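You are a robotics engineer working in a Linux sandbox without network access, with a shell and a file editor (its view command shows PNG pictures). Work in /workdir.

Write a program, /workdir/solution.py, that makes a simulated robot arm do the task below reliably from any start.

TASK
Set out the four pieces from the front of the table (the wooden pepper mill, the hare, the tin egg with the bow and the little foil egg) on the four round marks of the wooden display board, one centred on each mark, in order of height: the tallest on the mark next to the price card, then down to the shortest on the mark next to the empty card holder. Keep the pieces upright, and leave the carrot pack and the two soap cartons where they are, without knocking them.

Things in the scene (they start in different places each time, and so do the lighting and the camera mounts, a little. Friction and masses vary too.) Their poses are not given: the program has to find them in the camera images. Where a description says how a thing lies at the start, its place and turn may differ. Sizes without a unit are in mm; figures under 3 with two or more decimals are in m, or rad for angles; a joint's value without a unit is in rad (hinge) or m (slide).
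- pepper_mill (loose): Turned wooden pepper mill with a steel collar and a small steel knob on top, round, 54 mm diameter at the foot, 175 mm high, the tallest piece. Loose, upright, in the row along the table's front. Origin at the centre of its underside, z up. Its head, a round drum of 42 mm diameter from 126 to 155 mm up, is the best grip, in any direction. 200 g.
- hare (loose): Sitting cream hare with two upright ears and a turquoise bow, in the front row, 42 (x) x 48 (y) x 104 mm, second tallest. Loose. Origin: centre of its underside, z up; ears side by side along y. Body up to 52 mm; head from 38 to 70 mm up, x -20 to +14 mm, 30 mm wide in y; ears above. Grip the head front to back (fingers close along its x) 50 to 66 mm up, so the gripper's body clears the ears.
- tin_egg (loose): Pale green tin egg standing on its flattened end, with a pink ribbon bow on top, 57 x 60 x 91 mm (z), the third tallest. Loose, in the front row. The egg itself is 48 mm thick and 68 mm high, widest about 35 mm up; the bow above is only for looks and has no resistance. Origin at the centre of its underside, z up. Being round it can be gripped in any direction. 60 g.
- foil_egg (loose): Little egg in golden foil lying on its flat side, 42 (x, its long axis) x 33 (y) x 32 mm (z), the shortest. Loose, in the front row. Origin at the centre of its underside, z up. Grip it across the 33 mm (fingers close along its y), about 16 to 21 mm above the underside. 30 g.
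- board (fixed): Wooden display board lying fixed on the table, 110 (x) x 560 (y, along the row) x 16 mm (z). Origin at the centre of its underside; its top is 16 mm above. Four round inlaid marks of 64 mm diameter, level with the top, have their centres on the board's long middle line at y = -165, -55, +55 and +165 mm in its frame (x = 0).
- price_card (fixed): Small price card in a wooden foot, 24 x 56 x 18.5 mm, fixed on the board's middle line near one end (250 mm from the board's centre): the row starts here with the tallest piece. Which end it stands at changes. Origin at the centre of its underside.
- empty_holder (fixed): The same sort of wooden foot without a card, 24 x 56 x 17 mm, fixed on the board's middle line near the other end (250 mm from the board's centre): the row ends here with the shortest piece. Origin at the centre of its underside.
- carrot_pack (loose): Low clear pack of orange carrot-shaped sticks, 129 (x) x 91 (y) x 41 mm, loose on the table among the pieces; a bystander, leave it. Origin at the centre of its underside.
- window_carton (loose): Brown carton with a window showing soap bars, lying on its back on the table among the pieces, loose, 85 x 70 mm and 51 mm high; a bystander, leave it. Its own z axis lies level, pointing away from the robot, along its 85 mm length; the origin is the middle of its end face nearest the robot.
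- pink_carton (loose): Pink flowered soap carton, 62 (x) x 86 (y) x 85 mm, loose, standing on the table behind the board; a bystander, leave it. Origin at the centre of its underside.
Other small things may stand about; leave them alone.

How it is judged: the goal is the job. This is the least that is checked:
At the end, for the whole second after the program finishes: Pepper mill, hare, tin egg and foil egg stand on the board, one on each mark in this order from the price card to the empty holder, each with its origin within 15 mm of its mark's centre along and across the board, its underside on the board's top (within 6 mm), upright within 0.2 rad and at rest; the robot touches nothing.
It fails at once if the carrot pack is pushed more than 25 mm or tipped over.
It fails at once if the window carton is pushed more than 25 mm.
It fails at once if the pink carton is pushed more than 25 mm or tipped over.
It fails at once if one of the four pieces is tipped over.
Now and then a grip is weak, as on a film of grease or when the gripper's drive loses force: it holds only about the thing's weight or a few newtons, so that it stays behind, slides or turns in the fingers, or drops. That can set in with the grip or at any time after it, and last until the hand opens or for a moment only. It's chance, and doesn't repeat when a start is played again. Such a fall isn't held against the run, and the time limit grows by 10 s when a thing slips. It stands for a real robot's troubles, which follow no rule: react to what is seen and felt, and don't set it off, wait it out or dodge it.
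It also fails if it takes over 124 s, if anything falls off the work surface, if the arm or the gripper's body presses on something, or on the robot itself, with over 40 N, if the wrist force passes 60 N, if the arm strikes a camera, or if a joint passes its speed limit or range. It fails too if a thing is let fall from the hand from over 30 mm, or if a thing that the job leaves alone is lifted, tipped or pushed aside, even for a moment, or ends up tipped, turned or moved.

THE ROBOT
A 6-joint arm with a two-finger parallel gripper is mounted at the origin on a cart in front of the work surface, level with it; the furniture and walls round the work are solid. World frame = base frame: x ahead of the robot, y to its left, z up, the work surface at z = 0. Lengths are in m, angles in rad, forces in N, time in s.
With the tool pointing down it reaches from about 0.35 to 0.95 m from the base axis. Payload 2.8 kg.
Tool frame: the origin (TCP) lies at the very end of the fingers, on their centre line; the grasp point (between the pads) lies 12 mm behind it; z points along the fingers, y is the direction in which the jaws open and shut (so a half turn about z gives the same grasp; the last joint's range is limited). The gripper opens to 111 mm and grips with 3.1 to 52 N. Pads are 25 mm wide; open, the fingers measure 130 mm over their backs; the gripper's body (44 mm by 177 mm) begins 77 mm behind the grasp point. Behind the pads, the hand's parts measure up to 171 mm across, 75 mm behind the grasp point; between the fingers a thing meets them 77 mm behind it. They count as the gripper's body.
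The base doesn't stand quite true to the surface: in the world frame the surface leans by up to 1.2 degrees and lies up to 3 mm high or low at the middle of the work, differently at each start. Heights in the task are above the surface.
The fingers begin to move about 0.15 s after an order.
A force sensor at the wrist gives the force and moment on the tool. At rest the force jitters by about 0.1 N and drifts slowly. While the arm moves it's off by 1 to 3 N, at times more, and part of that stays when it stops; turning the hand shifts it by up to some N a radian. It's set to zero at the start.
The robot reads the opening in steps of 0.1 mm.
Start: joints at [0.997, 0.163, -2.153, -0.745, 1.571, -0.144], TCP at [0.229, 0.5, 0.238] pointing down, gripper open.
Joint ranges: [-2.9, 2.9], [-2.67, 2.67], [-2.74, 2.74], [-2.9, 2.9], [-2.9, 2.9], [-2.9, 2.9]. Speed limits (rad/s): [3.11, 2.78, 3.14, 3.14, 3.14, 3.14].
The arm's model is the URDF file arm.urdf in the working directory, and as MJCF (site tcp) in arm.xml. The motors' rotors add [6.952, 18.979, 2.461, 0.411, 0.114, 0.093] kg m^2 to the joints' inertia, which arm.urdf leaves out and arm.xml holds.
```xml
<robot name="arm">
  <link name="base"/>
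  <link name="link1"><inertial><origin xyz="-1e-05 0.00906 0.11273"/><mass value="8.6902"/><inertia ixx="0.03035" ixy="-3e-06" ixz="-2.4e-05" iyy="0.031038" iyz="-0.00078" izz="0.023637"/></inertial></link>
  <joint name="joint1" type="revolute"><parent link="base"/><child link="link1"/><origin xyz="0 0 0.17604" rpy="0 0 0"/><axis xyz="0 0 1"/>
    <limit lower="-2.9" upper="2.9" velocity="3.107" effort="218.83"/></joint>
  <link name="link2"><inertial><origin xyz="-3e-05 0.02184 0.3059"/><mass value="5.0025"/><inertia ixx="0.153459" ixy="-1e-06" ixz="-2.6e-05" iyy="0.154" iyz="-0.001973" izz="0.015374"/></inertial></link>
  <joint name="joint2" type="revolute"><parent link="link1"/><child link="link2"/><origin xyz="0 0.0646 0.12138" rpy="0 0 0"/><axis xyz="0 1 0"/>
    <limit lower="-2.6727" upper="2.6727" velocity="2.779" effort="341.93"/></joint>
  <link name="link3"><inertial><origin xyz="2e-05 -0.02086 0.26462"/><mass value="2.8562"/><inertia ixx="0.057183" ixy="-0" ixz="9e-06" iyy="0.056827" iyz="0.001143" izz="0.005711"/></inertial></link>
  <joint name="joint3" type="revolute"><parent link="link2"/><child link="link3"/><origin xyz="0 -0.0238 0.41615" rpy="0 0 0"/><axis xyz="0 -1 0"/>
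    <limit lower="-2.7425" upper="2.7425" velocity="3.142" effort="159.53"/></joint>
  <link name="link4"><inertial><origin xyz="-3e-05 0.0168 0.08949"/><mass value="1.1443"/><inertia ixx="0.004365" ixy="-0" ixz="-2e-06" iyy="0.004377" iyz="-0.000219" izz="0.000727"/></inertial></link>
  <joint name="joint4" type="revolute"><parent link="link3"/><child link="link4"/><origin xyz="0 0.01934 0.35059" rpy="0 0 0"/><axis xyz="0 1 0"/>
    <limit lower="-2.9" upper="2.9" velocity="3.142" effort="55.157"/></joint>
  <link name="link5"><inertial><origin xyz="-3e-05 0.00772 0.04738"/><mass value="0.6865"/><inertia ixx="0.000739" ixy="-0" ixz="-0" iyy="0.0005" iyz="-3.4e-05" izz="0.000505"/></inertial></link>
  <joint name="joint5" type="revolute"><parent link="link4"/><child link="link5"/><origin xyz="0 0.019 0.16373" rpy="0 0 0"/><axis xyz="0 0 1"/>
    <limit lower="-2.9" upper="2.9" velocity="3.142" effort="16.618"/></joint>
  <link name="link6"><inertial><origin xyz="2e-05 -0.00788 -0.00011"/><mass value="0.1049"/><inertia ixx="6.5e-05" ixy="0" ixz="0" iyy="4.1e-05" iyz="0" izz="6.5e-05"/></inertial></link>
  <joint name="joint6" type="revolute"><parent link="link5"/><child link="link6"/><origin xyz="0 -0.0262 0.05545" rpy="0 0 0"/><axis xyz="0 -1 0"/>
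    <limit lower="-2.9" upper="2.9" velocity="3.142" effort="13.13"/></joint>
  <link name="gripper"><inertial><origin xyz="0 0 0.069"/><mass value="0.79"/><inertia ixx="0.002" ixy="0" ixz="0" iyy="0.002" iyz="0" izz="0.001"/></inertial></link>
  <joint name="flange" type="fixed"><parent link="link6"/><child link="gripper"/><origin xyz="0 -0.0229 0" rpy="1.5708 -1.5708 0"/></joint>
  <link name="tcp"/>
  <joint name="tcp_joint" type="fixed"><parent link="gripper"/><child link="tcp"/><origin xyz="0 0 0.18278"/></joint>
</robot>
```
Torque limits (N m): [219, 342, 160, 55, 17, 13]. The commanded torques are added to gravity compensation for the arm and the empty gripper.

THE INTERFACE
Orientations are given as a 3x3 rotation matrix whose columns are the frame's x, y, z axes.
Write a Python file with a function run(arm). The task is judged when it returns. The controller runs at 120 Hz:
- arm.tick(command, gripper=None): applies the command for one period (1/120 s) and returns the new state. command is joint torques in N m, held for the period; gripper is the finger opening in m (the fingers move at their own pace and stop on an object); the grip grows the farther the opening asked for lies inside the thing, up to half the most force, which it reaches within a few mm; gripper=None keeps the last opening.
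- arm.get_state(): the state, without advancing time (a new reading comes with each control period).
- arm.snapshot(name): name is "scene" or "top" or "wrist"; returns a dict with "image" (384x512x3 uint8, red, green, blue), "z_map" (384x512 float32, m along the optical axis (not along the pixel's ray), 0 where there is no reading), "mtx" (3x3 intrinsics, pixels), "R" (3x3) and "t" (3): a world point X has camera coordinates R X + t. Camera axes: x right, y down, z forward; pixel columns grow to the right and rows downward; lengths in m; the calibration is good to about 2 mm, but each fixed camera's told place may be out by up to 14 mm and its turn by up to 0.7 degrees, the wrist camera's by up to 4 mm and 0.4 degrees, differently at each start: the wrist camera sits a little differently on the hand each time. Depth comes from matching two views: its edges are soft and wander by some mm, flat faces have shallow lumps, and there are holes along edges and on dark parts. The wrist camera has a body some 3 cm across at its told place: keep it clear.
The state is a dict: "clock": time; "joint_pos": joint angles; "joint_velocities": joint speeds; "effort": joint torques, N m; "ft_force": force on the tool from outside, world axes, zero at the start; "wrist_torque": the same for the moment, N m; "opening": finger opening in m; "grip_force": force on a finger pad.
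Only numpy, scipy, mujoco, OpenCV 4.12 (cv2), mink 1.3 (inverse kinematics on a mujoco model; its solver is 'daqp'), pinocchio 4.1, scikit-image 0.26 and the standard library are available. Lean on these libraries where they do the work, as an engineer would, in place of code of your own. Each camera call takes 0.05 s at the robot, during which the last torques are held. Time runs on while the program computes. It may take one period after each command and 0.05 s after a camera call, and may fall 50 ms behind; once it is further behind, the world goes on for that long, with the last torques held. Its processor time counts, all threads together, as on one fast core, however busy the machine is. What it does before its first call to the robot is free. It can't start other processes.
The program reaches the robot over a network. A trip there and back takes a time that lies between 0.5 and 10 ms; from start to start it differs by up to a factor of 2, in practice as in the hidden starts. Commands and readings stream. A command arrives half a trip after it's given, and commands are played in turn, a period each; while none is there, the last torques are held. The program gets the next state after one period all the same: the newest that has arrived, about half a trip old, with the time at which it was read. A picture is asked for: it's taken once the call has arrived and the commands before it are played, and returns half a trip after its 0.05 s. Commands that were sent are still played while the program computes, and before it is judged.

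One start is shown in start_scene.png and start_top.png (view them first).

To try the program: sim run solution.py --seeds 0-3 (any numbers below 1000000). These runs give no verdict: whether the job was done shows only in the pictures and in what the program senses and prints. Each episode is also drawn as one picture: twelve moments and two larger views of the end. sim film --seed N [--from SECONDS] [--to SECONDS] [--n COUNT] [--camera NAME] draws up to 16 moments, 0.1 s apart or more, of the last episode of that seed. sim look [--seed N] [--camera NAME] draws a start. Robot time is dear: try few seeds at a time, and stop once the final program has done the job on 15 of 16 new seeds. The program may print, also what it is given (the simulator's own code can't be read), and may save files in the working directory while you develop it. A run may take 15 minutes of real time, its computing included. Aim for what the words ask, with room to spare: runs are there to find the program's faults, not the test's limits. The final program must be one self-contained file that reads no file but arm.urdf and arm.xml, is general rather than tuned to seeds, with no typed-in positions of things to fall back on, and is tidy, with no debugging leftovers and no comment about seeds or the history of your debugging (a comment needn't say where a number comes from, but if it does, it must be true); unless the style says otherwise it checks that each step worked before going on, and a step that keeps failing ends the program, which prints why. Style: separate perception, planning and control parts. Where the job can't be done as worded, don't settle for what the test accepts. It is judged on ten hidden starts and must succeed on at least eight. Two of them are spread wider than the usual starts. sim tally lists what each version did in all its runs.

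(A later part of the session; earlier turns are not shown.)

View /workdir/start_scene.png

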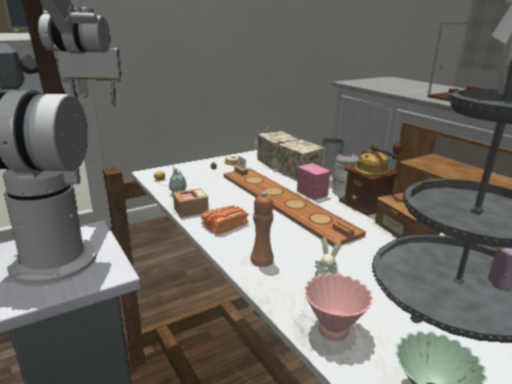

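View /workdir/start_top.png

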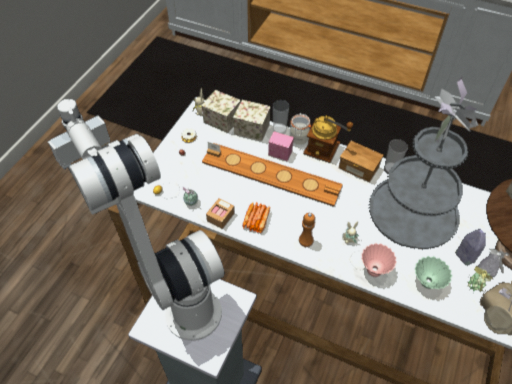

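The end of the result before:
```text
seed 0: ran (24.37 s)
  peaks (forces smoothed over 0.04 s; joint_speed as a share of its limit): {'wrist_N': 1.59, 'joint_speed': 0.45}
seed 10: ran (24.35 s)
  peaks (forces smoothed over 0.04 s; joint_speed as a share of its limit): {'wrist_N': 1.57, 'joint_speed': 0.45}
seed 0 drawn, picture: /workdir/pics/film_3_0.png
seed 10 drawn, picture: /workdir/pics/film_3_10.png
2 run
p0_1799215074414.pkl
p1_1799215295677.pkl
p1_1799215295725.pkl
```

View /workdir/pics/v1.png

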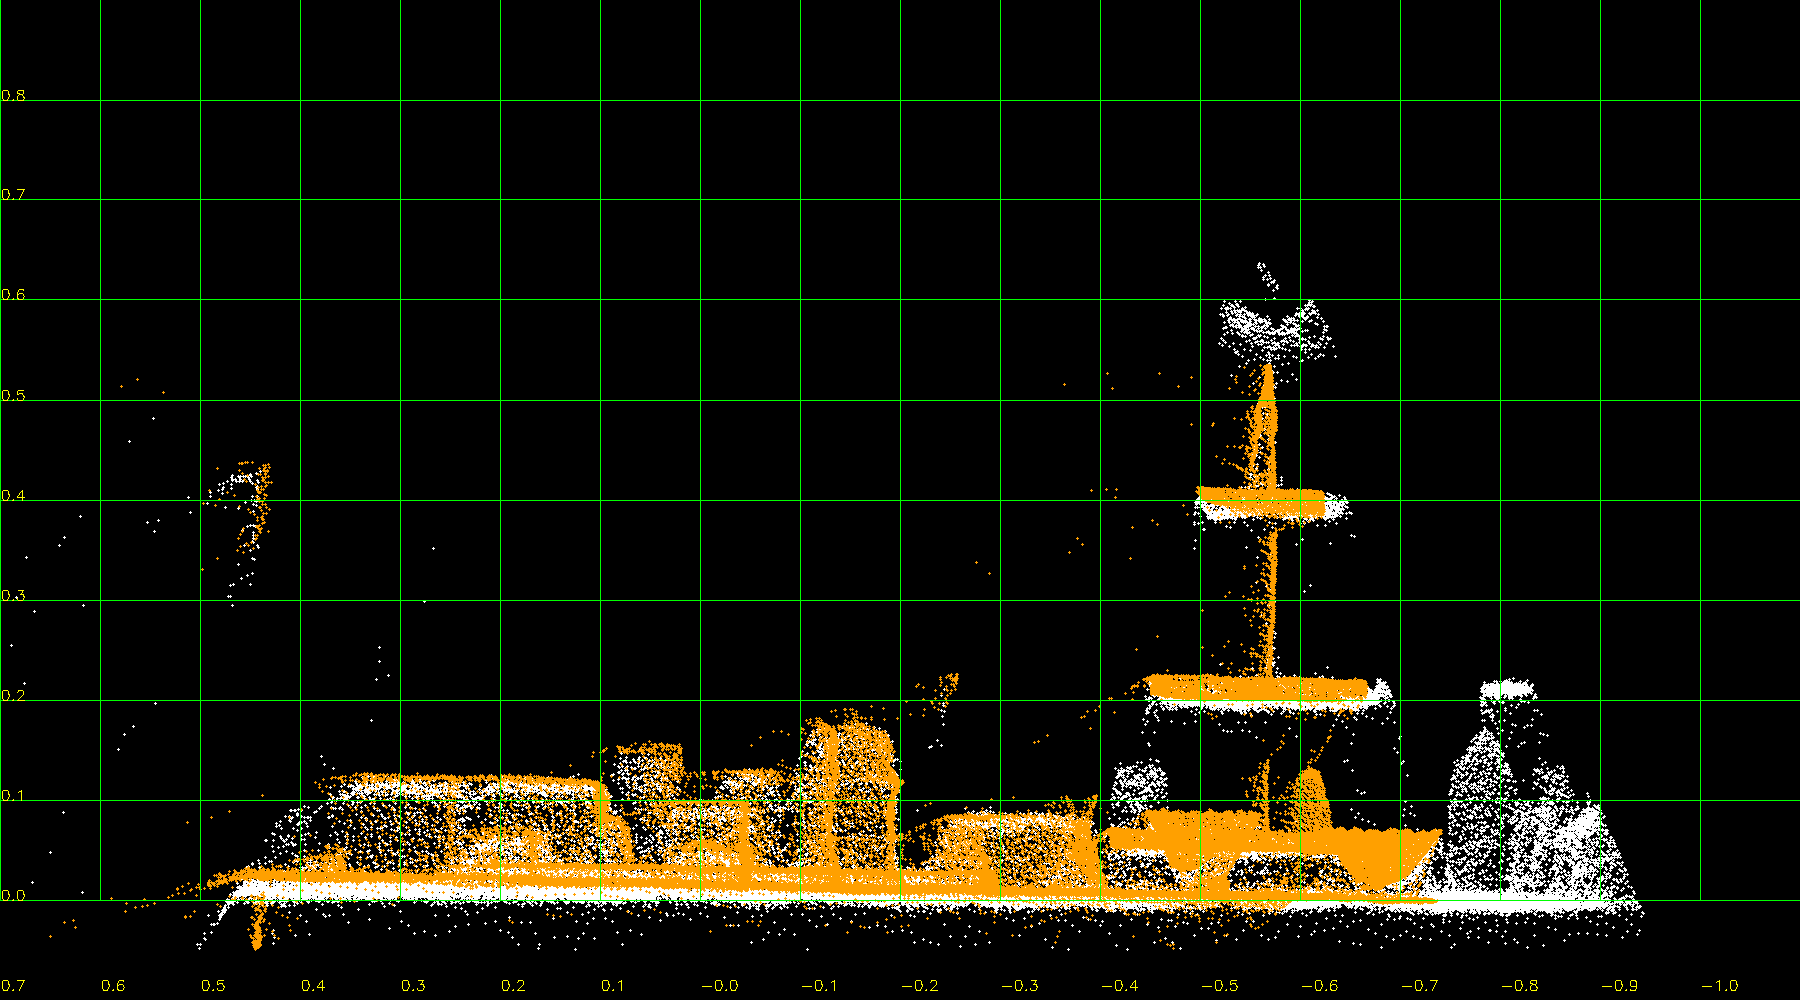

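```bash
cd /workdir; cat > dev/v2.py <<'E'
import numpy as np, pickle, glob, cv2, mujoco,sys
np.set_printoptions(precision=4,suppress=True,linewidth=200)
m=mujoco.MjModel.from_xml_path('arm.xml'); D=mujoco.MjData(m)
def fk(q):
    D.qpos[:]=q; mujoco.mj_kinematics(m,D); return D.site_xpos[0].copy(),D.site_xmat[0].reshape(3,3).copy()
def cloud(s):
    z=s['z_map'];K=s['mtx'];v,u=np.mgrid[:384,:512]
    P=np.stack([(u-K[0,2])/K[0,0]*z,(v-K[1,2])/K[1,1]*z,z],-1)
    return (P-s['t'])@s['R']
for k,f in enumerate(sorted(glob.glob('data/p1*'))):
    V,L=pickle.load(open(f,'rb')); ims=[]
    for s in V:
        if s['name']!='wrist': continue
        p,R=fk(s['q']); c=-s['R'].T@s['t']; print(R.T@(c-p), (R.T@s['R'].T)[:,2], s['mtx'][[0,0,1],[0,2,2]],s['opening'])
        P=cloud(s);h=cv2.applyColorMap(np.clip((P[...,2]+0.03)/0.2*255,0,255).astype(np.uint8),cv2.COLORMAP_TURBO); h[s['z_map']==0]=0
        ims.append(np.hstack([s['image'][...,::-1],h]))
    ims=ims[1:]
    cv2.imwrite(f'pics/w{k}.png',np.vstack([np.hstack(ims[i:i+2]) for i in range(0,12,2)]))
    q,v,a,qm,vm,tau,eff,g=[L[:,1+6*i:7+6*i] for i in range(8)]
    e=np.array([fk(a_)[0]-fk(b)[0] for a_,b in zip(q,qm)])
    print('max err',np.abs(q-qm).max(0),np.abs(e).max(0)); print('dt',np.unique(np.round(np.diff(L[:,0]),4),return_counts=True))
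    res=[]
    for i in range(len(L)):
        D.qpos[:]=qm[i];D.qvel[:]=v[i];D.qacc[:]=a[i];mujoco.mj_inverse(m,D);res.append(tau[i]+g[i]-D.qfrc_inverse)
    res=np.array(res)
    for j in range(6):
        mv=np.abs(v[:,j])>0.03
        if mv.sum()>20:
            A=np.c_[np.sign(v[mv,j]),v[mv,j],a[mv,j],np.ones(mv.sum())]; print(j,np.linalg.lstsq(A,res[mv,j],rcond=None)[0])
try:
    import matplotlib; print('mpl')
except Exception as e: print(e)
E
python dev/v2.py
```

View /workdir/pics/w0.png

View /workdir/pics/film_3_0.png

```text
[ 0.0758  0.0117 -0.1633] [-0.2711  0.0002  0.9626] [328.7758 254.9809 191.0074] 0.110999
[ 0.0758  0.0117 -0.1633] [-0.2711  0.0002  0.9626] [328.7758 254.9809 191.0074] 0.110999
[ 0.0758  0.0117 -0.1633] [-0.2711  0.0002  0.9625] [328.7758 254.9809 191.0074] 0.110999
[ 0.0758  0.0117 -0.1633] [-0.2711  0.0002  0.9626] [328.7758 254.9809 191.0074] 0.110999
[ 0.0758  0.0117 -0.1633] [-0.2711  0.0002  0.9625] [328.7758 254.9809 191.0074] 0.110999
[ 0.0758  0.0117 -0.1633] [-0.2711  0.0002  0.9626] [328.7758 254.9809 191.0074] 0.110999
[ 0.0758  0.0117 -0.1633] [-0.2711  0.0002  0.9625] [328.7758 254.9809 191.0074] 0.110999
[ 0.0758  0.0117 -0.1633] [-0.2711  0.0002  0.9625] [328.7758 254.9809 191.0074] 0.110999
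[ 0.0758  0.0117 -0.1633] [-0.2711  0.0002  0.9625] [328.7758 254.9809 191.0074] 0.110999
[ 0.0758  0.0117 -0.1633] [-0.2711  0.0002  0.9625] [328.7758 254.9809 191.0074] 0.110999
[ 0.0758  0.0117 -0.1633] [-0.2711  0.0002  0.9625] [328.7758 254.9809 191.0074] 0.110999
[ 0.0758  0.0117 -0.1633] [-0.2711  0.0002  0.9626] [328.7758 254.9809 191.0074] 0.049995
[ 0.0758  0.0117 -0.1633] [-0.2711  0.0002  0.9625] [328.7758 254.9809 191.0074] 0.000505
max err [0.0061 0.0056 0.0154 0.0311 0.0001 0.0333] [0.0067 0.0058 0.0057]
dt (array([0.0083, 0.0084, 0.0583, 0.0584, 0.0667]), array([1775,  881,    3,    6,    6]))
0 [14.6827 15.7735 -0.0227 -0.0028]
1 [23.0691 25.7524  0.6536  0.068 ]
2 [ 8.7458 15.7091 -1.2535 -0.4382]
3 [ 2.0032  9.3974 -0.5733  0.3403]
5 [ 0.6178  0.4009 -0.0063 -0.0139]
[ 0.0758  0.0117 -0.1633] [-0.2711  0.0002  0.9625] [328.7758 254.9809 191.0074] 0.110999
[ 0.0758  0.0117 -0.1633] [-0.2711  0.0002  0.9626] [328.7758 254.9809 191.0074] 0.110999
[ 0.0758  0.0117 -0.1633] [-0.2711  0.0002  0.9626] [328.7758 254.9809 191.0074] 0.110999
[ 0.0758  0.0117 -0.1633] [-0.2711  0.0002  0.9625] [328.7758 254.9809 191.0074] 0.110999
[ 0.0758  0.0117 -0.1633] [-0.2711  0.0002  0.9625] [328.7758 254.9809 191.0074] 0.110999
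[ 0.0758  0.0117 -0.1633] [-0.2711  0.0002  0.9625] [328.7758 254.9809 191.0074] 0.110999
[ 0.0758  0.0117 -0.1633] [-0.2711  0.0002  0.9625] [328.7758 254.9809 191.0074] 0.110999
[ 0.0758  0.0117 -0.1633] [-0.2711  0.0002  0.9625] [328.7758 254.9809 191.0074] 0.110999
[ 0.0758  0.0117 -0.1633] [-0.2711  0.0002  0.9625] [328.7758 254.9809 191.0074] 0.110999
[ 0.0758  0.0117 -0.1633] [-0.2711  0.0002  0.9625] [328.7758 254.9809 191.0074] 0.110999
[ 0.0758  0.0117 -0.1633] [-0.2711  0.0002  0.9625] [328.7758 254.9809 191.0074] 0.110999
[ 0.0758  0.0117 -0.1633] [-0.2711  0.0002  0.9625] [328.7758 254.9809 191.0074] 0.049995
[ 0.0758  0.0117 -0.1633] [-0.2711  0.0002  0.9625] [328.7758 254.9809 191.0074] 0.000505
max err [0.006  0.0056 0.0154 0.0301 0.0001 0.0333] [0.0067 0.0057 0.0057]
dt (array([0.0083, 0.0084, 0.0583, 0.0584, 0.0666, 0.0667]), array([1767,  889,    9,    2,    3,    1]))
0 [14.6955 15.7552 -0.0178 -0.0056]
1 [23.0303 25.8445  0.6623  0.0645]
2 [ 8.7357 15.7735 -1.2631 -0.4388]
3 [ 2.0248  9.3301 -0.5416  0.3303]
5 [ 0.6184  0.4003 -0.0063 -0.0136]
No module named 'matplotlib'
```

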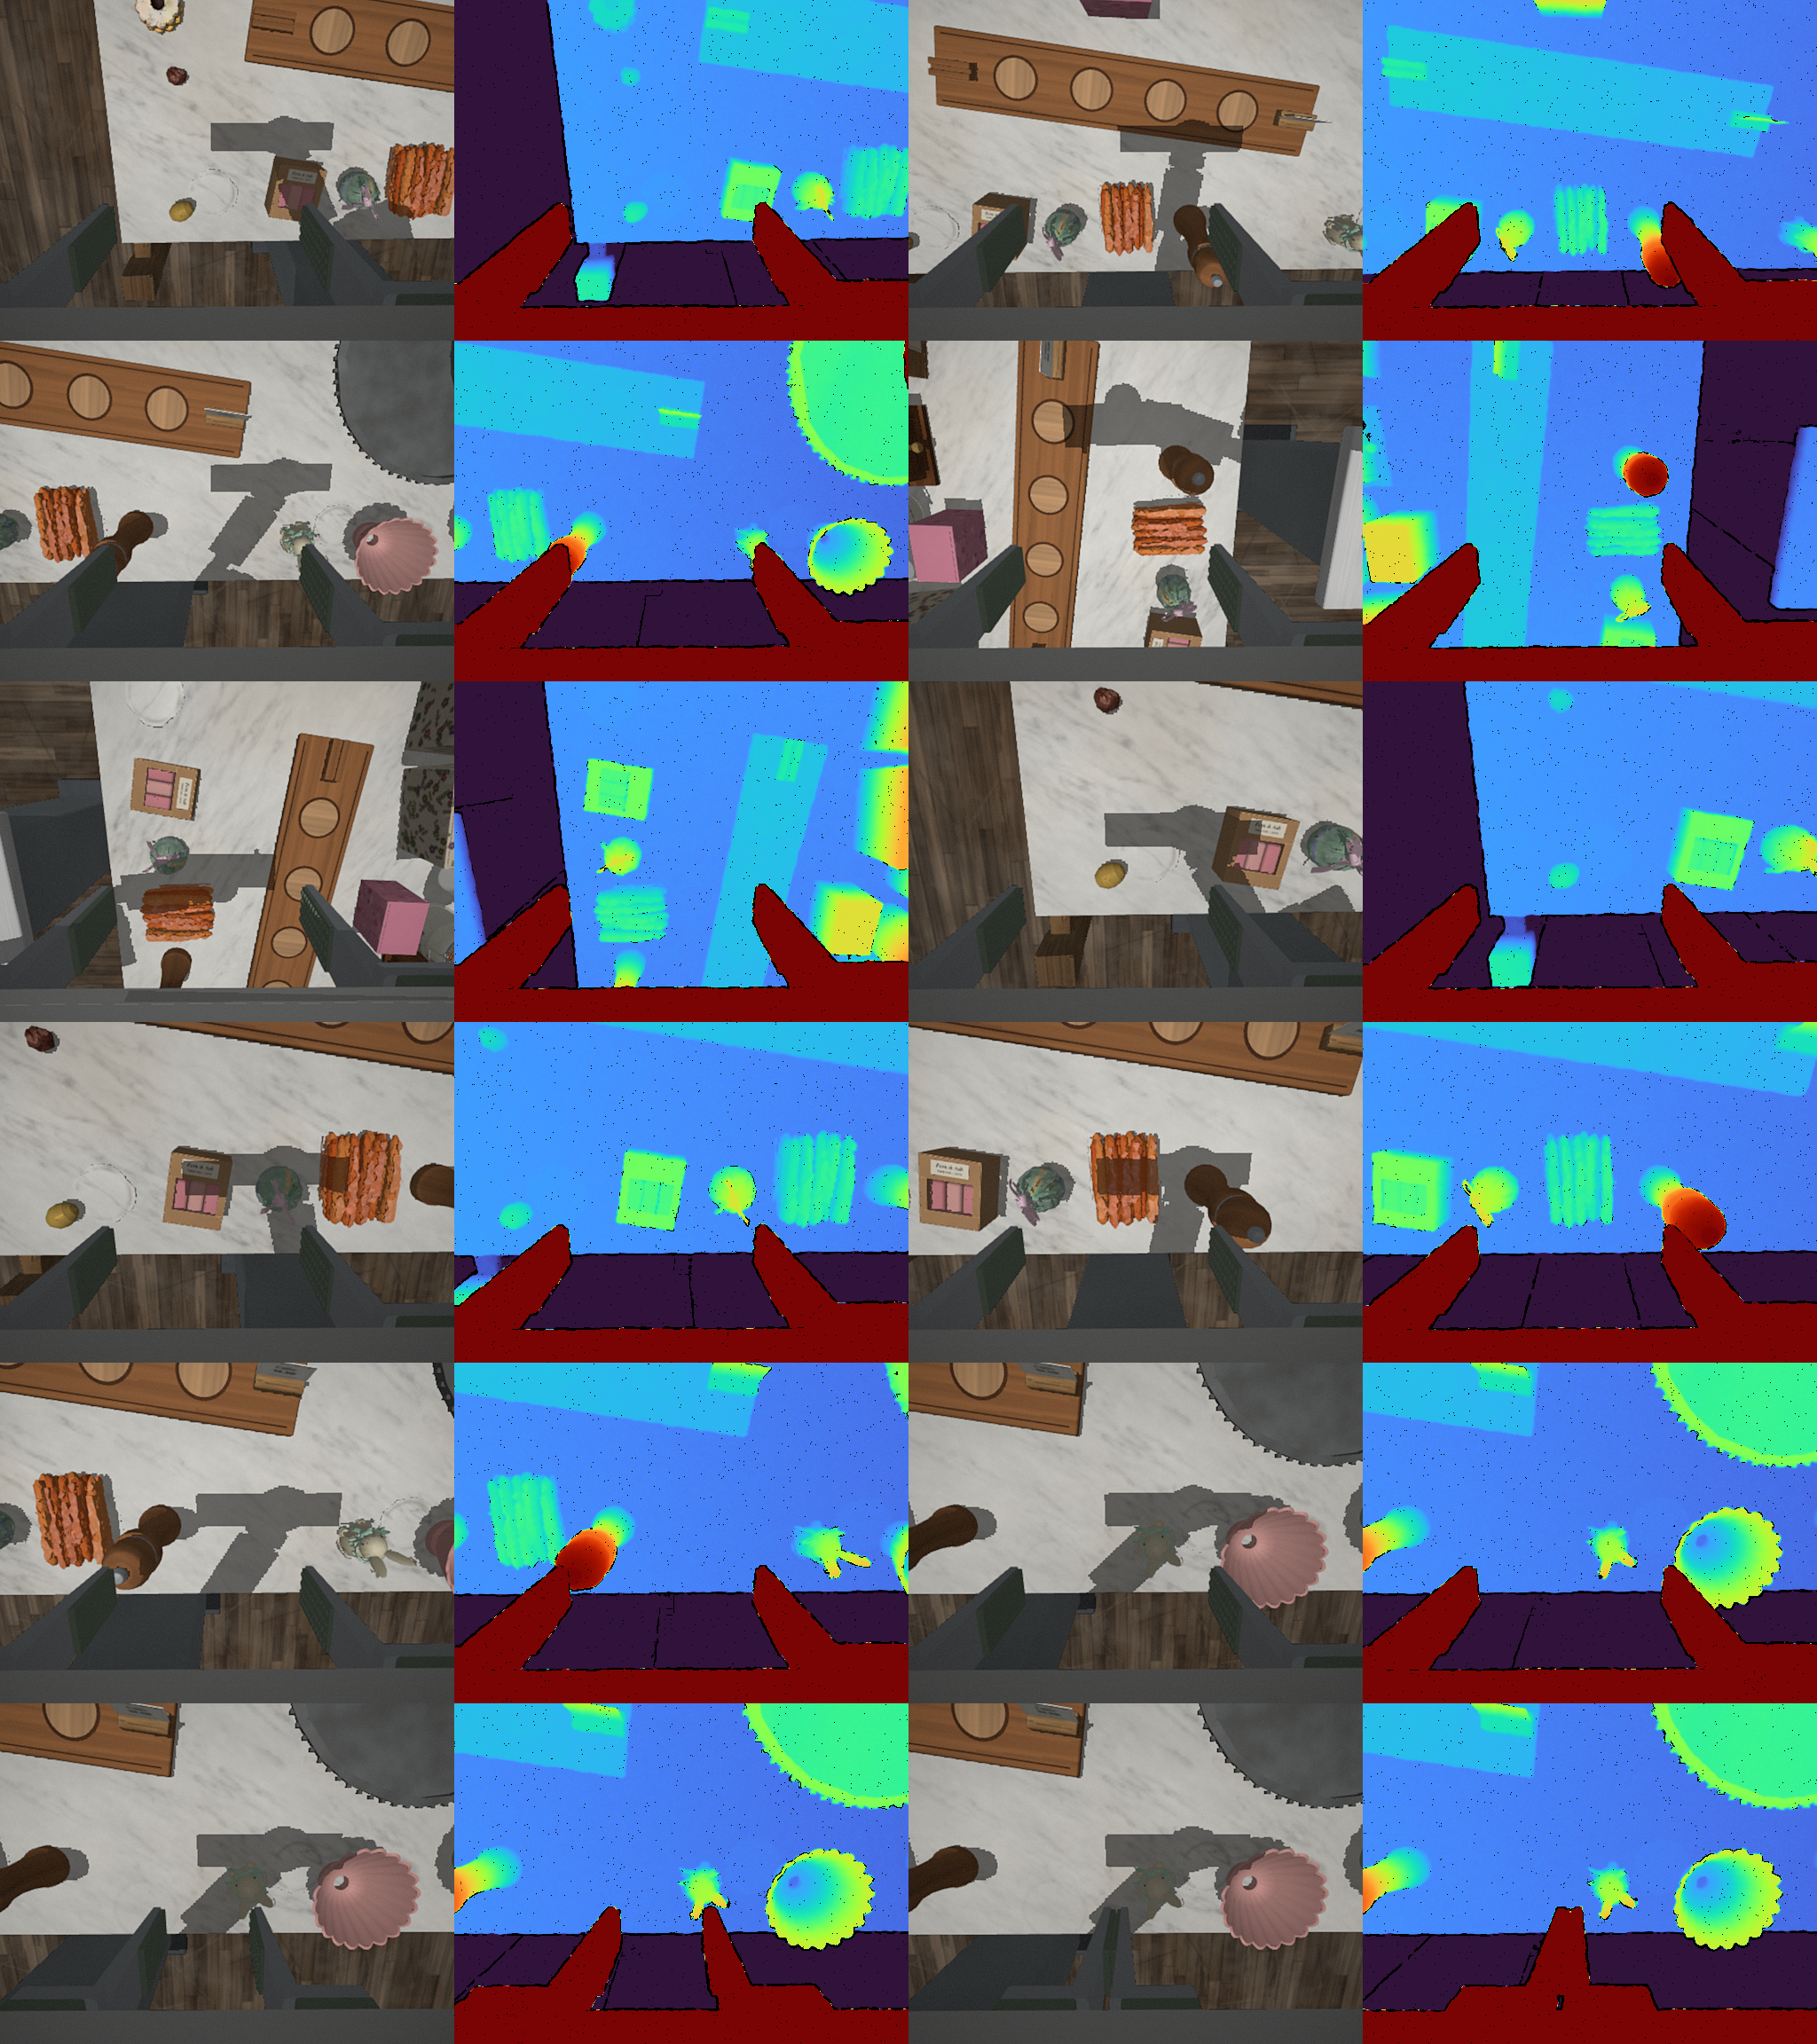

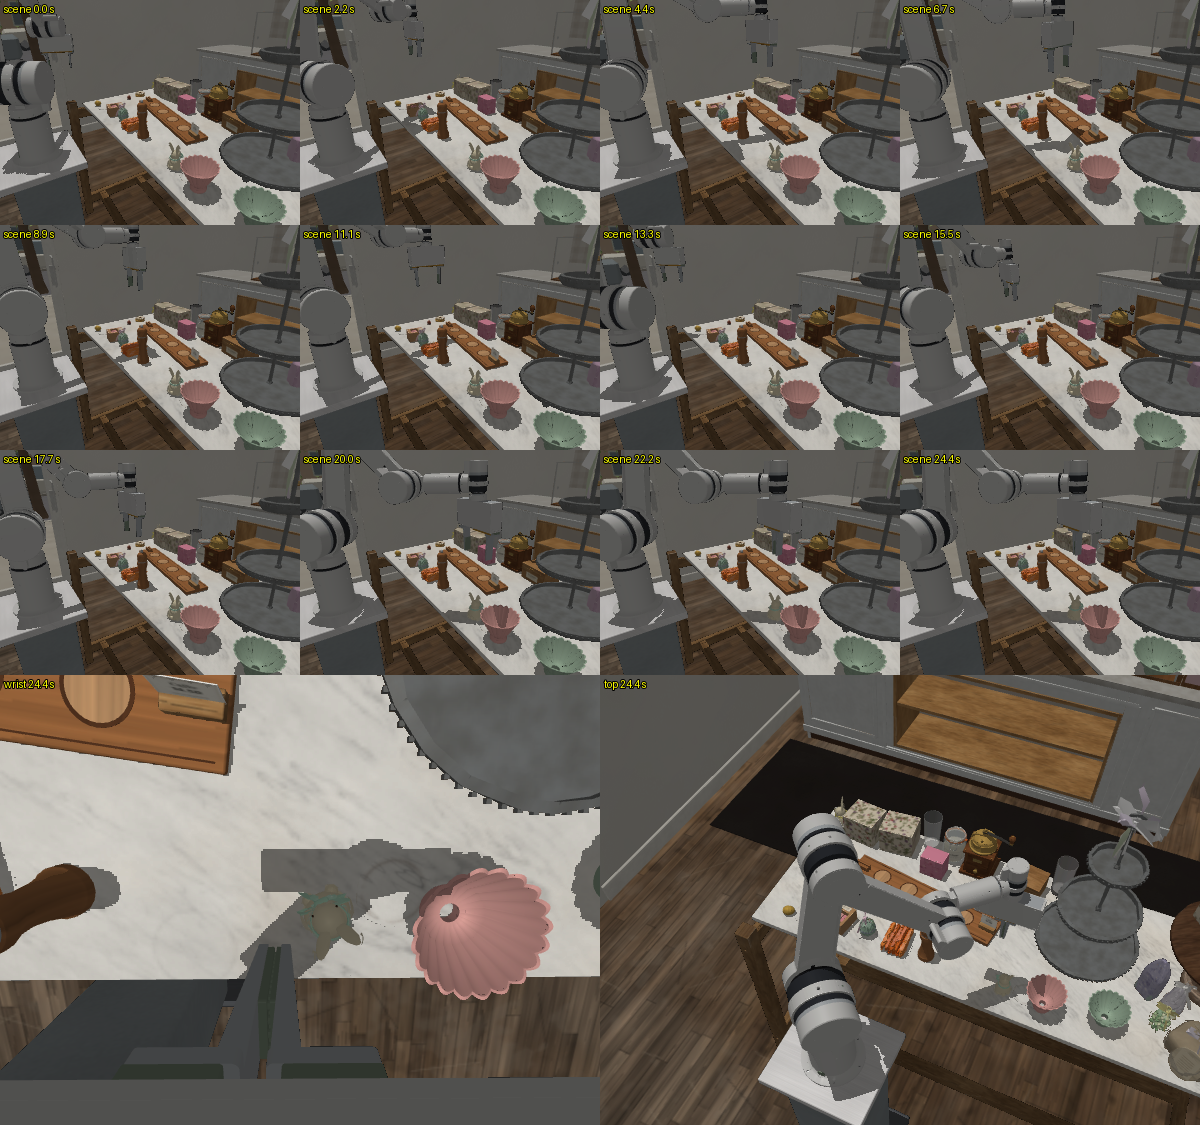

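```bash
cd /workdir; cat > dev/lib.py <<'E'
import numpy as np, pickle, glob, cv2, mujoco,sys
np.set_printoptions(precision=4,suppress=True,linewidth=200)
m=mujoco.MjModel.from_xml_path('/workdir/arm.xml'); D=mujoco.MjData(m)
def fk(q):
    D.qpos[:]=q; mujoco.mj_kinematics(m,D); return D.site_xpos[0].copy(),D.site_xmat[0].reshape(3,3).copy()
def cloud(s):
    z=s['z_map'];K=s['mtx'];v,u=np.mgrid[:384,:512]
    P=np.stack([(u-K[0,2])/K[0,0]*z,(v-K[1,2])/K[1,1]*z,z],-1)
    return (P-s['t'])@s['R']
COL=[(255,0,0),(0,140,0),(0,0,255),(200,0,200),(0,160,200),(0,0,0),(160,160,0)]
def plot(series,title='',w=640,h=400,line=False,xl=None,yl=None):
    im=np.full((h,w,3),255,np.uint8)
    X=np.concatenate([s[0] for s in series]);Y=np.concatenate([s[1] for s in series])
    x0,x1=xl or (X.min(),X.max()+1e-9);y0,y1=yl or (Y.min(),Y.max()+1e-9)
    fx=lambda x:(50+(x-x0)/(x1-x0)*(w-60)); fy=lambda y:(h-20-(y-y0)/(y1-y0)*(h-40))
    def ticks(a,b):
        st=10**np.floor(np.log10((b-a)/4)); st*= 5 if (b-a)/st>25 else 2 if (b-a)/st>12 else 1
        return np.arange(np.ceil(a/st)*st,b,st)
    for t in ticks(x0,x1): cv2.line(im,(int(fx(t)),0),(int(fx(t)),h-20),(220,220,220)); cv2.putText(im,'%.4g'%round(t,8),(int(fx(t))-12,h-5),0,.38,(0,0,0))
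    for t in ticks(y0,y1): cv2.line(im,(50,int(fy(t))),(w,int(fy(t))),(220,220,220)); cv2.putText(im,'%.4g'%round(t,8),(0,int(fy(t))+4),0,.38,(0,0,0))
    for k,s in enumerate(series):
        p=np.c_[fx(np.asarray(s[0])),fy(np.asarray(s[1]))].clip(-1e4,1e4).astype(np.int32)
        if line: cv2.polylines(im,[p],False,COL[k%7],1)
        else:
            p=p[(p[:,0]>=0)&(p[:,0]<w-1)&(p[:,1]>=0)&(p[:,1]<h-1)]
            im[p[:,1],p[:,0]]=COL[k%7]; im[p[:,1]+1,p[:,0]]=COL[k%7]
    cv2.putText(im,title,(60,14),0,.5,(0,0,0)); return im
def grid(ims,n,f):
    ims=list(ims)
    while len(ims)%n: ims.append(ims[0]*0)
    cv2.imwrite('/workdir/pics/'+f,np.vstack([np.hstack(ims[i:i+n]) for i in range(0,len(ims),n)]))
E
cat > dev/v3.py <<'E'
from lib import *
ims=[];F=sorted(glob.glob('data/p1*'))
V,L=pickle.load(open(F[0],'rb'))
q,v,a,qm,vm,tau,eff,g=[L[:,1+6*i:7+6*i] for i in range(8)]
from scipy.signal import savgol_filter
am=savgol_filter(vm,9,2,deriv=1,delta=1/120,axis=0)
res=[]
for i in range(len(L)):
    D.qpos[:]=qm[i];D.qvel[:]=vm[i];D.qacc[:]=am[i];mujoco.mj_inverse(m,D);res.append(tau[max(i-1,0)]+g[i]-D.qfrc_inverse)
res=np.array(res)
for j in (0,1,2,3,5):
    ims.append(plot([(vm[:,j],res[:,j])],'j%d'%(j+1)))
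    mv=np.abs(vm[:,j])>0.03; sg=np.sign(vm[mv,j])
    A=np.c_[sg,vm[mv,j],am[mv,j],np.ones(mv.sum()),sg*np.abs(g[mv,j])]; c=np.linalg.lstsq(A,res[mv,j],rcond=None)[0]; print(j,c,(A@c-res[mv,j]).std(),np.abs(g[:,j]).min(),np.abs(g[:,j]).max())
ims.append(plot([(L[:,0],L[:,49+i]) for i in range(3)],'force',line=True))
for idx in (1,-2,-1):
    S=[]
    for f in F:
        V,_=pickle.load(open(f,'rb')); s=V[idx]; p,R=fk(s['q']); P=(cloud(s)[s['z_map']>0]-p)@R; S.append(P[P[:,2]<0.02]*1000)
    ims.append(plot([(P[:,1],P[:,2]) for P in S],'y z',xl=(-100,100),yl=(-110,10)))
    ims.append(plot([(P[:,0],P[:,2]) for P in S],'x z',xl=(-100,100),yl=(-110,10)))
grid(ims,3,'v3.png')
print(L[-260::8,[0,-2,-1]])
E
PYTHONPATH=dev python dev/v3.py
```

View /workdir/pics/v3.png

```text
Traceback (most recent call last):
  File "/workdir/dev/v3.py", line 1, in <module>
    from lib import *
  File "/workdir/dev/lib.py", line 1, in <module>
    import numpy as np, pickle, glob, cv2, mujoco,sys
ModuleNotFoundError: No module named 'cv2'
```

```text
The path /workdir/pics/v3.png does not exist. Please provide a valid path.
```

```bash
cd /workdir; python dev/v3.py
```

View /workdir/pics/v3.png

```text
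0 [14.1013 17.1545 -0.1697  0.1709  0.    ] 0.7689658402761339 0.0 0.0
1 [21.0254 29.1847 -0.0746 -0.0442  0.0573] 1.2091527515369882 13.694549178166358 25.02847120658778
2 [ 9.1979  7.21   -0.0095 -0.0072  0.1068] 0.22091326159158794 15.400190464279149 18.9118096733594
3 [-4.5932  2.0263 -0.0048 -0.0162  2.0101] 0.05693773254993903 4.335171881140754 4.36983282057708
5 [    0.6977     0.3144    -0.0015    -0.0027 15767.2707] 0.019137696588465515 3.2993079256593734e-11 1.4150053294550297e-06
[[20.8     0.0742  0.    ]
 [20.8667  0.0661  0.    ]
 [20.9333  0.0579  0.    ]
 [21.      0.052   0.    ]
 [21.0667  0.0505  0.    ]
 [21.1333  0.0501  0.    ]
 [21.2     0.05    0.    ]
 [21.2667  0.05    0.    ]
 [21.3333  0.05    0.    ]
 [21.4     0.05    0.    ]
 [21.4667  0.05    0.    ]
 [21.5333  0.05    0.    ]
 [21.6     0.05    0.    ]
 [21.7167  0.05    0.    ]
 [21.7833  0.05    0.    ]
 [21.85    0.0495  0.    ]
 [21.9167  0.0441  0.    ]
 [21.9833  0.0367  0.    ]
 [22.05    0.0287  0.    ]
 [22.1167  0.0205  0.    ]
 [22.1833  0.0123  0.    ]
 [22.25    0.0043  0.    ]
 [22.3167  0.0011  0.    ]
 [22.3833  0.0005  0.    ]
 [22.45    0.0005  0.    ]
 [22.5167  0.0005  0.    ]
 [22.5833  0.0005  0.    ]
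 [22.65    0.0005  0.    ]
 [22.7167  0.0005  0.    ]
 [22.7833  0.0005  0.    ]
 [22.85    0.0005  0.    ]
 [22.9167  0.0005  0.    ]
 [22.9833  0.0005  0.    ]]
```

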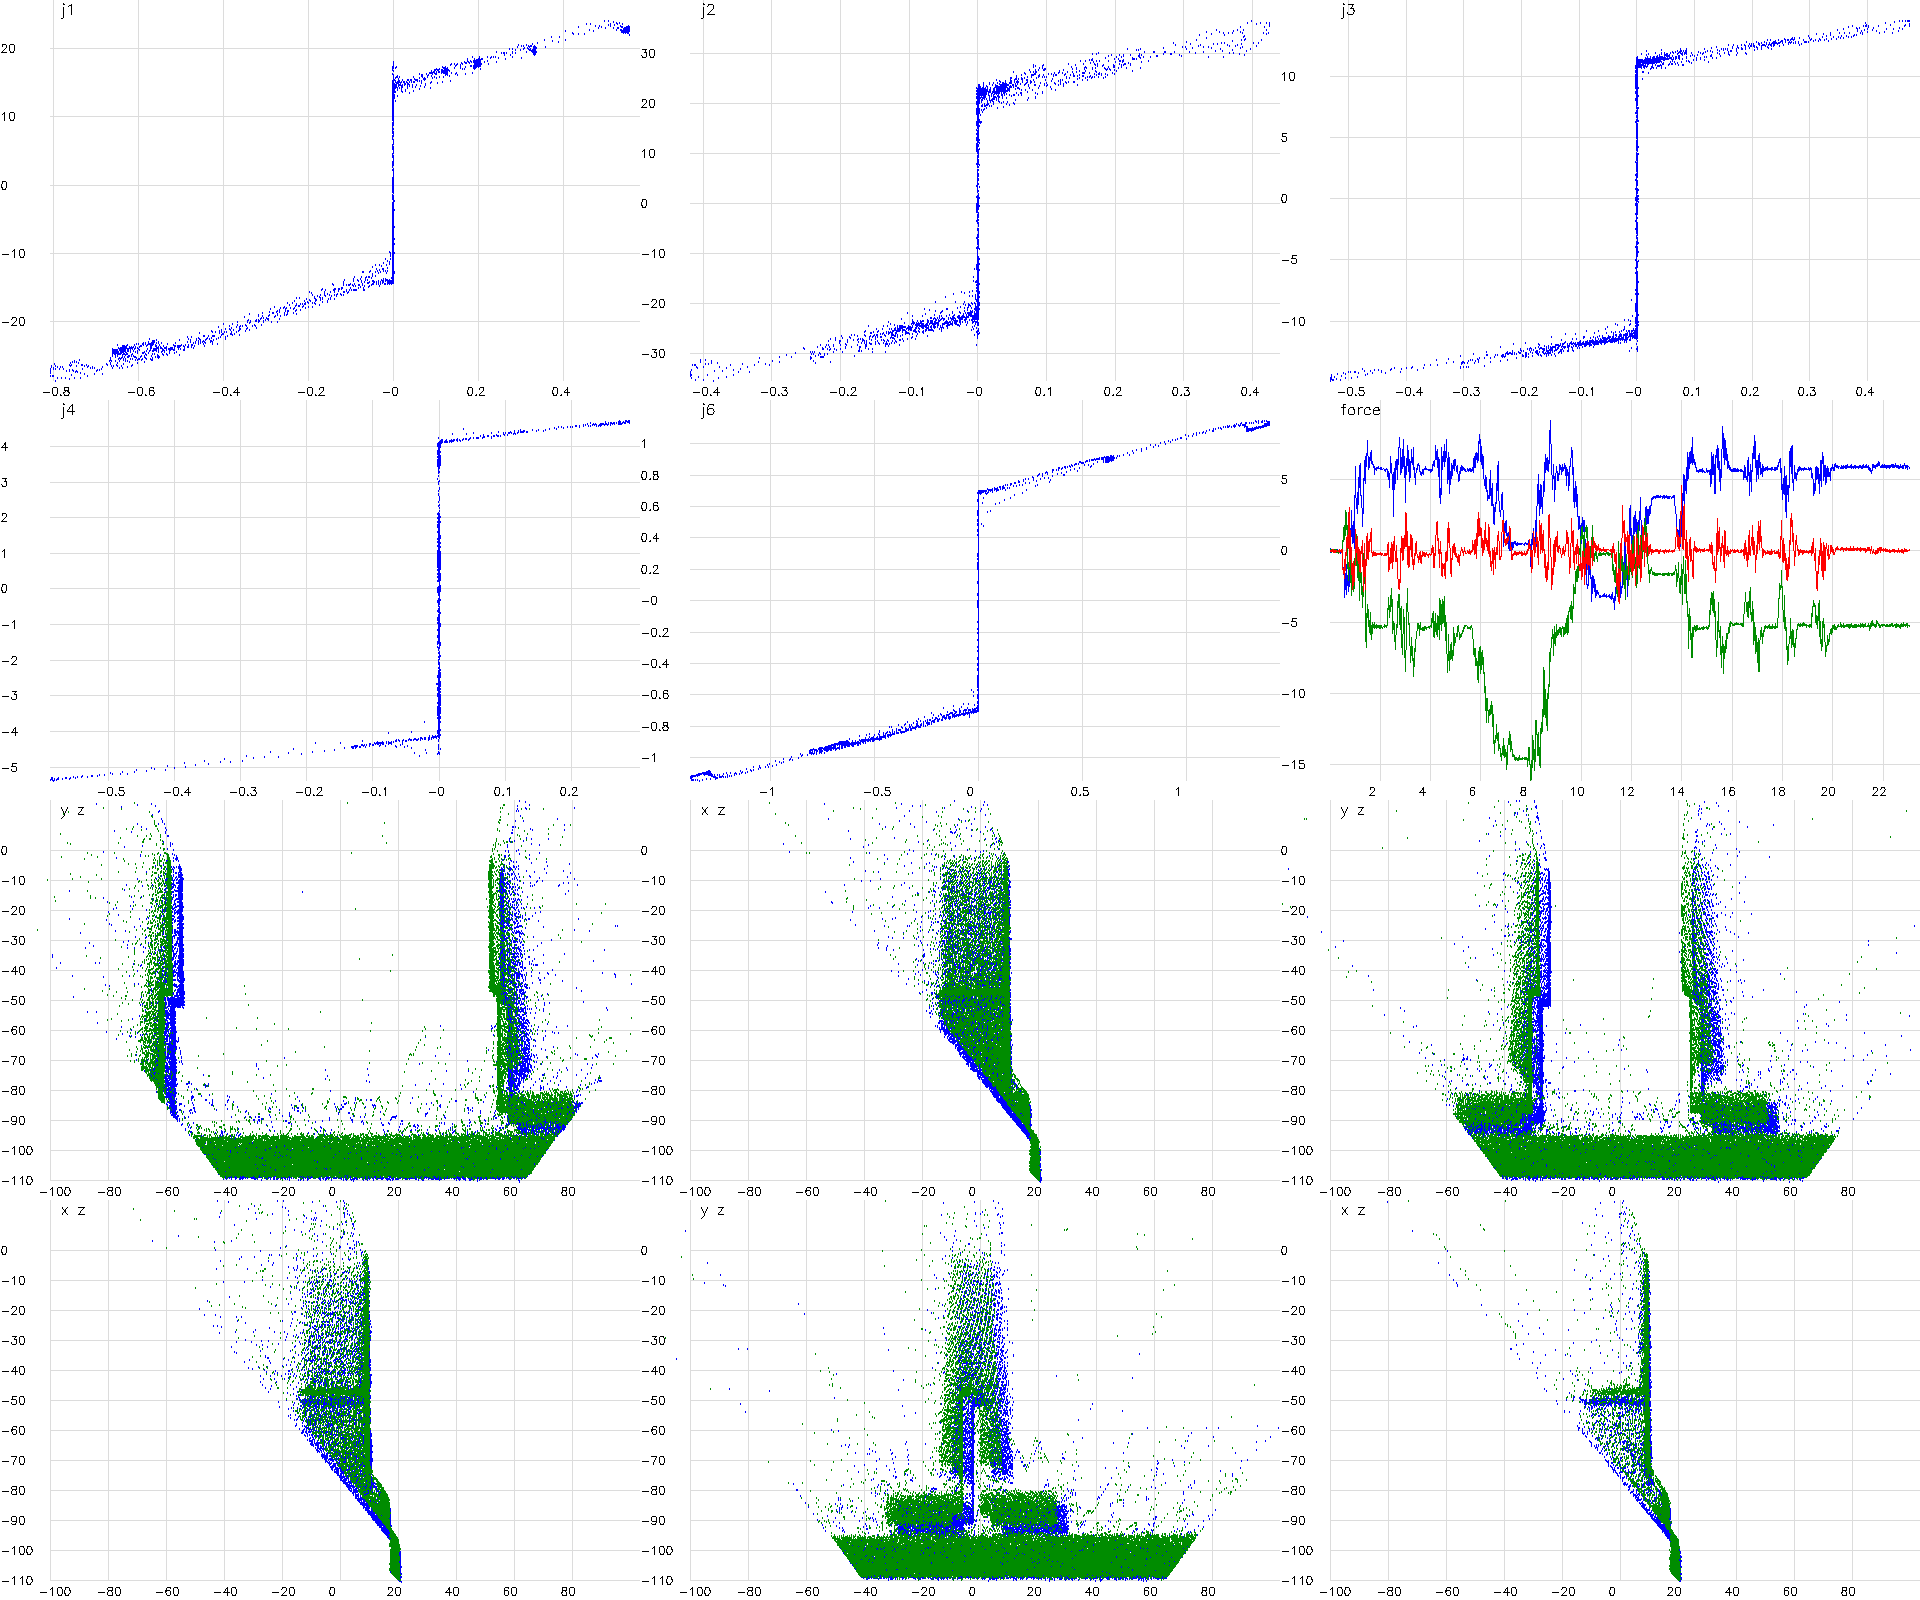

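```bash
cd /workdir; cat > dev/v4.py <<'E'
from lib import *
ims=[];F=sorted(glob.glob('data/p1*'))
V,L=pickle.load(open(F[0],'rb'))
def crop(s,c,r=0.045):
    P=cloud(s);z=s['z_map']; k=np.ones((3,3),np.uint8)
    ok=(cv2.erode(z,k)>0)&(cv2.dilate(z,k)-cv2.erode(z,k)<0.012)
    d=np.hypot(P[...,0]-c[0],P[...,1]-c[1]); z0=np.median(P[ok&(d<0.07)&(d>0.04)&(P[...,2]<0.02)&(P[...,2]>-.02)][:,2])
    mk=ok&(d<r)&(P[...,2]<0.2); return (P[mk]-[c[0],c[1],z0])*1000,s['image'][mk]
def scat(P,C,a,b,off=0):
    im=np.full((600,400,3),90,np.uint8)
    o=np.argsort(P[:,3-a-b])
    for p,c in zip(P[o],C[o]): cv2.circle(im,(int(200+p[a]*(3 if b==2 else 4)),int((570-p[b]*3) if b==2 else 300-p[b]*4)),2,[int(min(255,x*1.4)) for x in c[::-1]],-1)
    return im
for c,idx in (((0.41,-0.37),(3,12,13)),((0.43,0.1),(5,4,9,10)),((0.395,0.365),(8,9)),((0.425,-0.11),(4,10,11))):
    P,C=map(np.concatenate,zip(*[crop(V[i],c) for i in idx]))
    k=P[:,2]>4;P=P[k];C=C[k]
    H=cv2.applyColorMap((P[:,2]/P[:,2].max()*255).astype(np.uint8)[:,None],cv2.COLORMAP_TURBO)[:,0,::-1]/1.4
    ims+=[scat(P,C,0,1),scat(P,H,0,1),scat(P,C,0,2),scat(P,C,1,2)]
cv2.imwrite('pics/v4.png',cv2.resize(np.vstack([np.hstack(ims[i:i+4]) for i in range(0,16,4)]),None,fx=.8,fy=.8))
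import importlib.util
exec(open('dev/probe1.py').read())
q=V[0]['q']
for z in (0.006,0.05,0.22):
  for r in (0.42,0.39,0.37,0.35):
    qq=q
    for u in np.linspace(0,1,10): qq=ik(np.array([.229,.5,.238])*(1-u)+u*np.array([r,0,z]),down(1.1*(1-u)),qq)
    print(r,z,qq)
E
python dev/v4.py
```

View /workdir/pics/v4.png

```text
0.42 0.006 [-0.1896  0.8712 -2.6353 -1.9356  1.5708 -0.1896]
0.39 0.006 [-0.2043  0.9413 -2.7186 -2.0891  1.5708 -0.2043]
0.37 0.006 [-0.2156  1.0113 -2.7741 -2.2146  1.5708 -0.2156]
0.35 0.006 [-0.2281  1.1089 -2.8298 -2.3679  1.5708 -0.2281]
0.42 0.05 [-0.1895  0.6559 -2.6591 -1.7442  1.5708 -0.1896]
0.39 0.05 [-0.2043  0.6967 -2.7471 -1.873   1.5708 -0.2043]
0.37 0.05 [-0.2156  0.7448 -2.807  -1.981   1.5708 -0.2156]
0.35 0.05 [-0.2281  0.8208 -2.8691 -2.1191  1.5708 -0.2281]
0.42 0.22 [-0.1896 -0.1021 -2.5063 -0.8334  1.5708 -0.1896]
0.39 0.22 [-0.2043 -0.1904 -2.5722 -0.811   1.5708 -0.2043]
0.37 0.22 [-0.2155 -0.2562 -2.6132 -0.7862  1.5708 -0.2156]
0.35 0.22 [-0.2281 -0.3288 -2.6512 -0.7517  1.5708 -0.2281]
```

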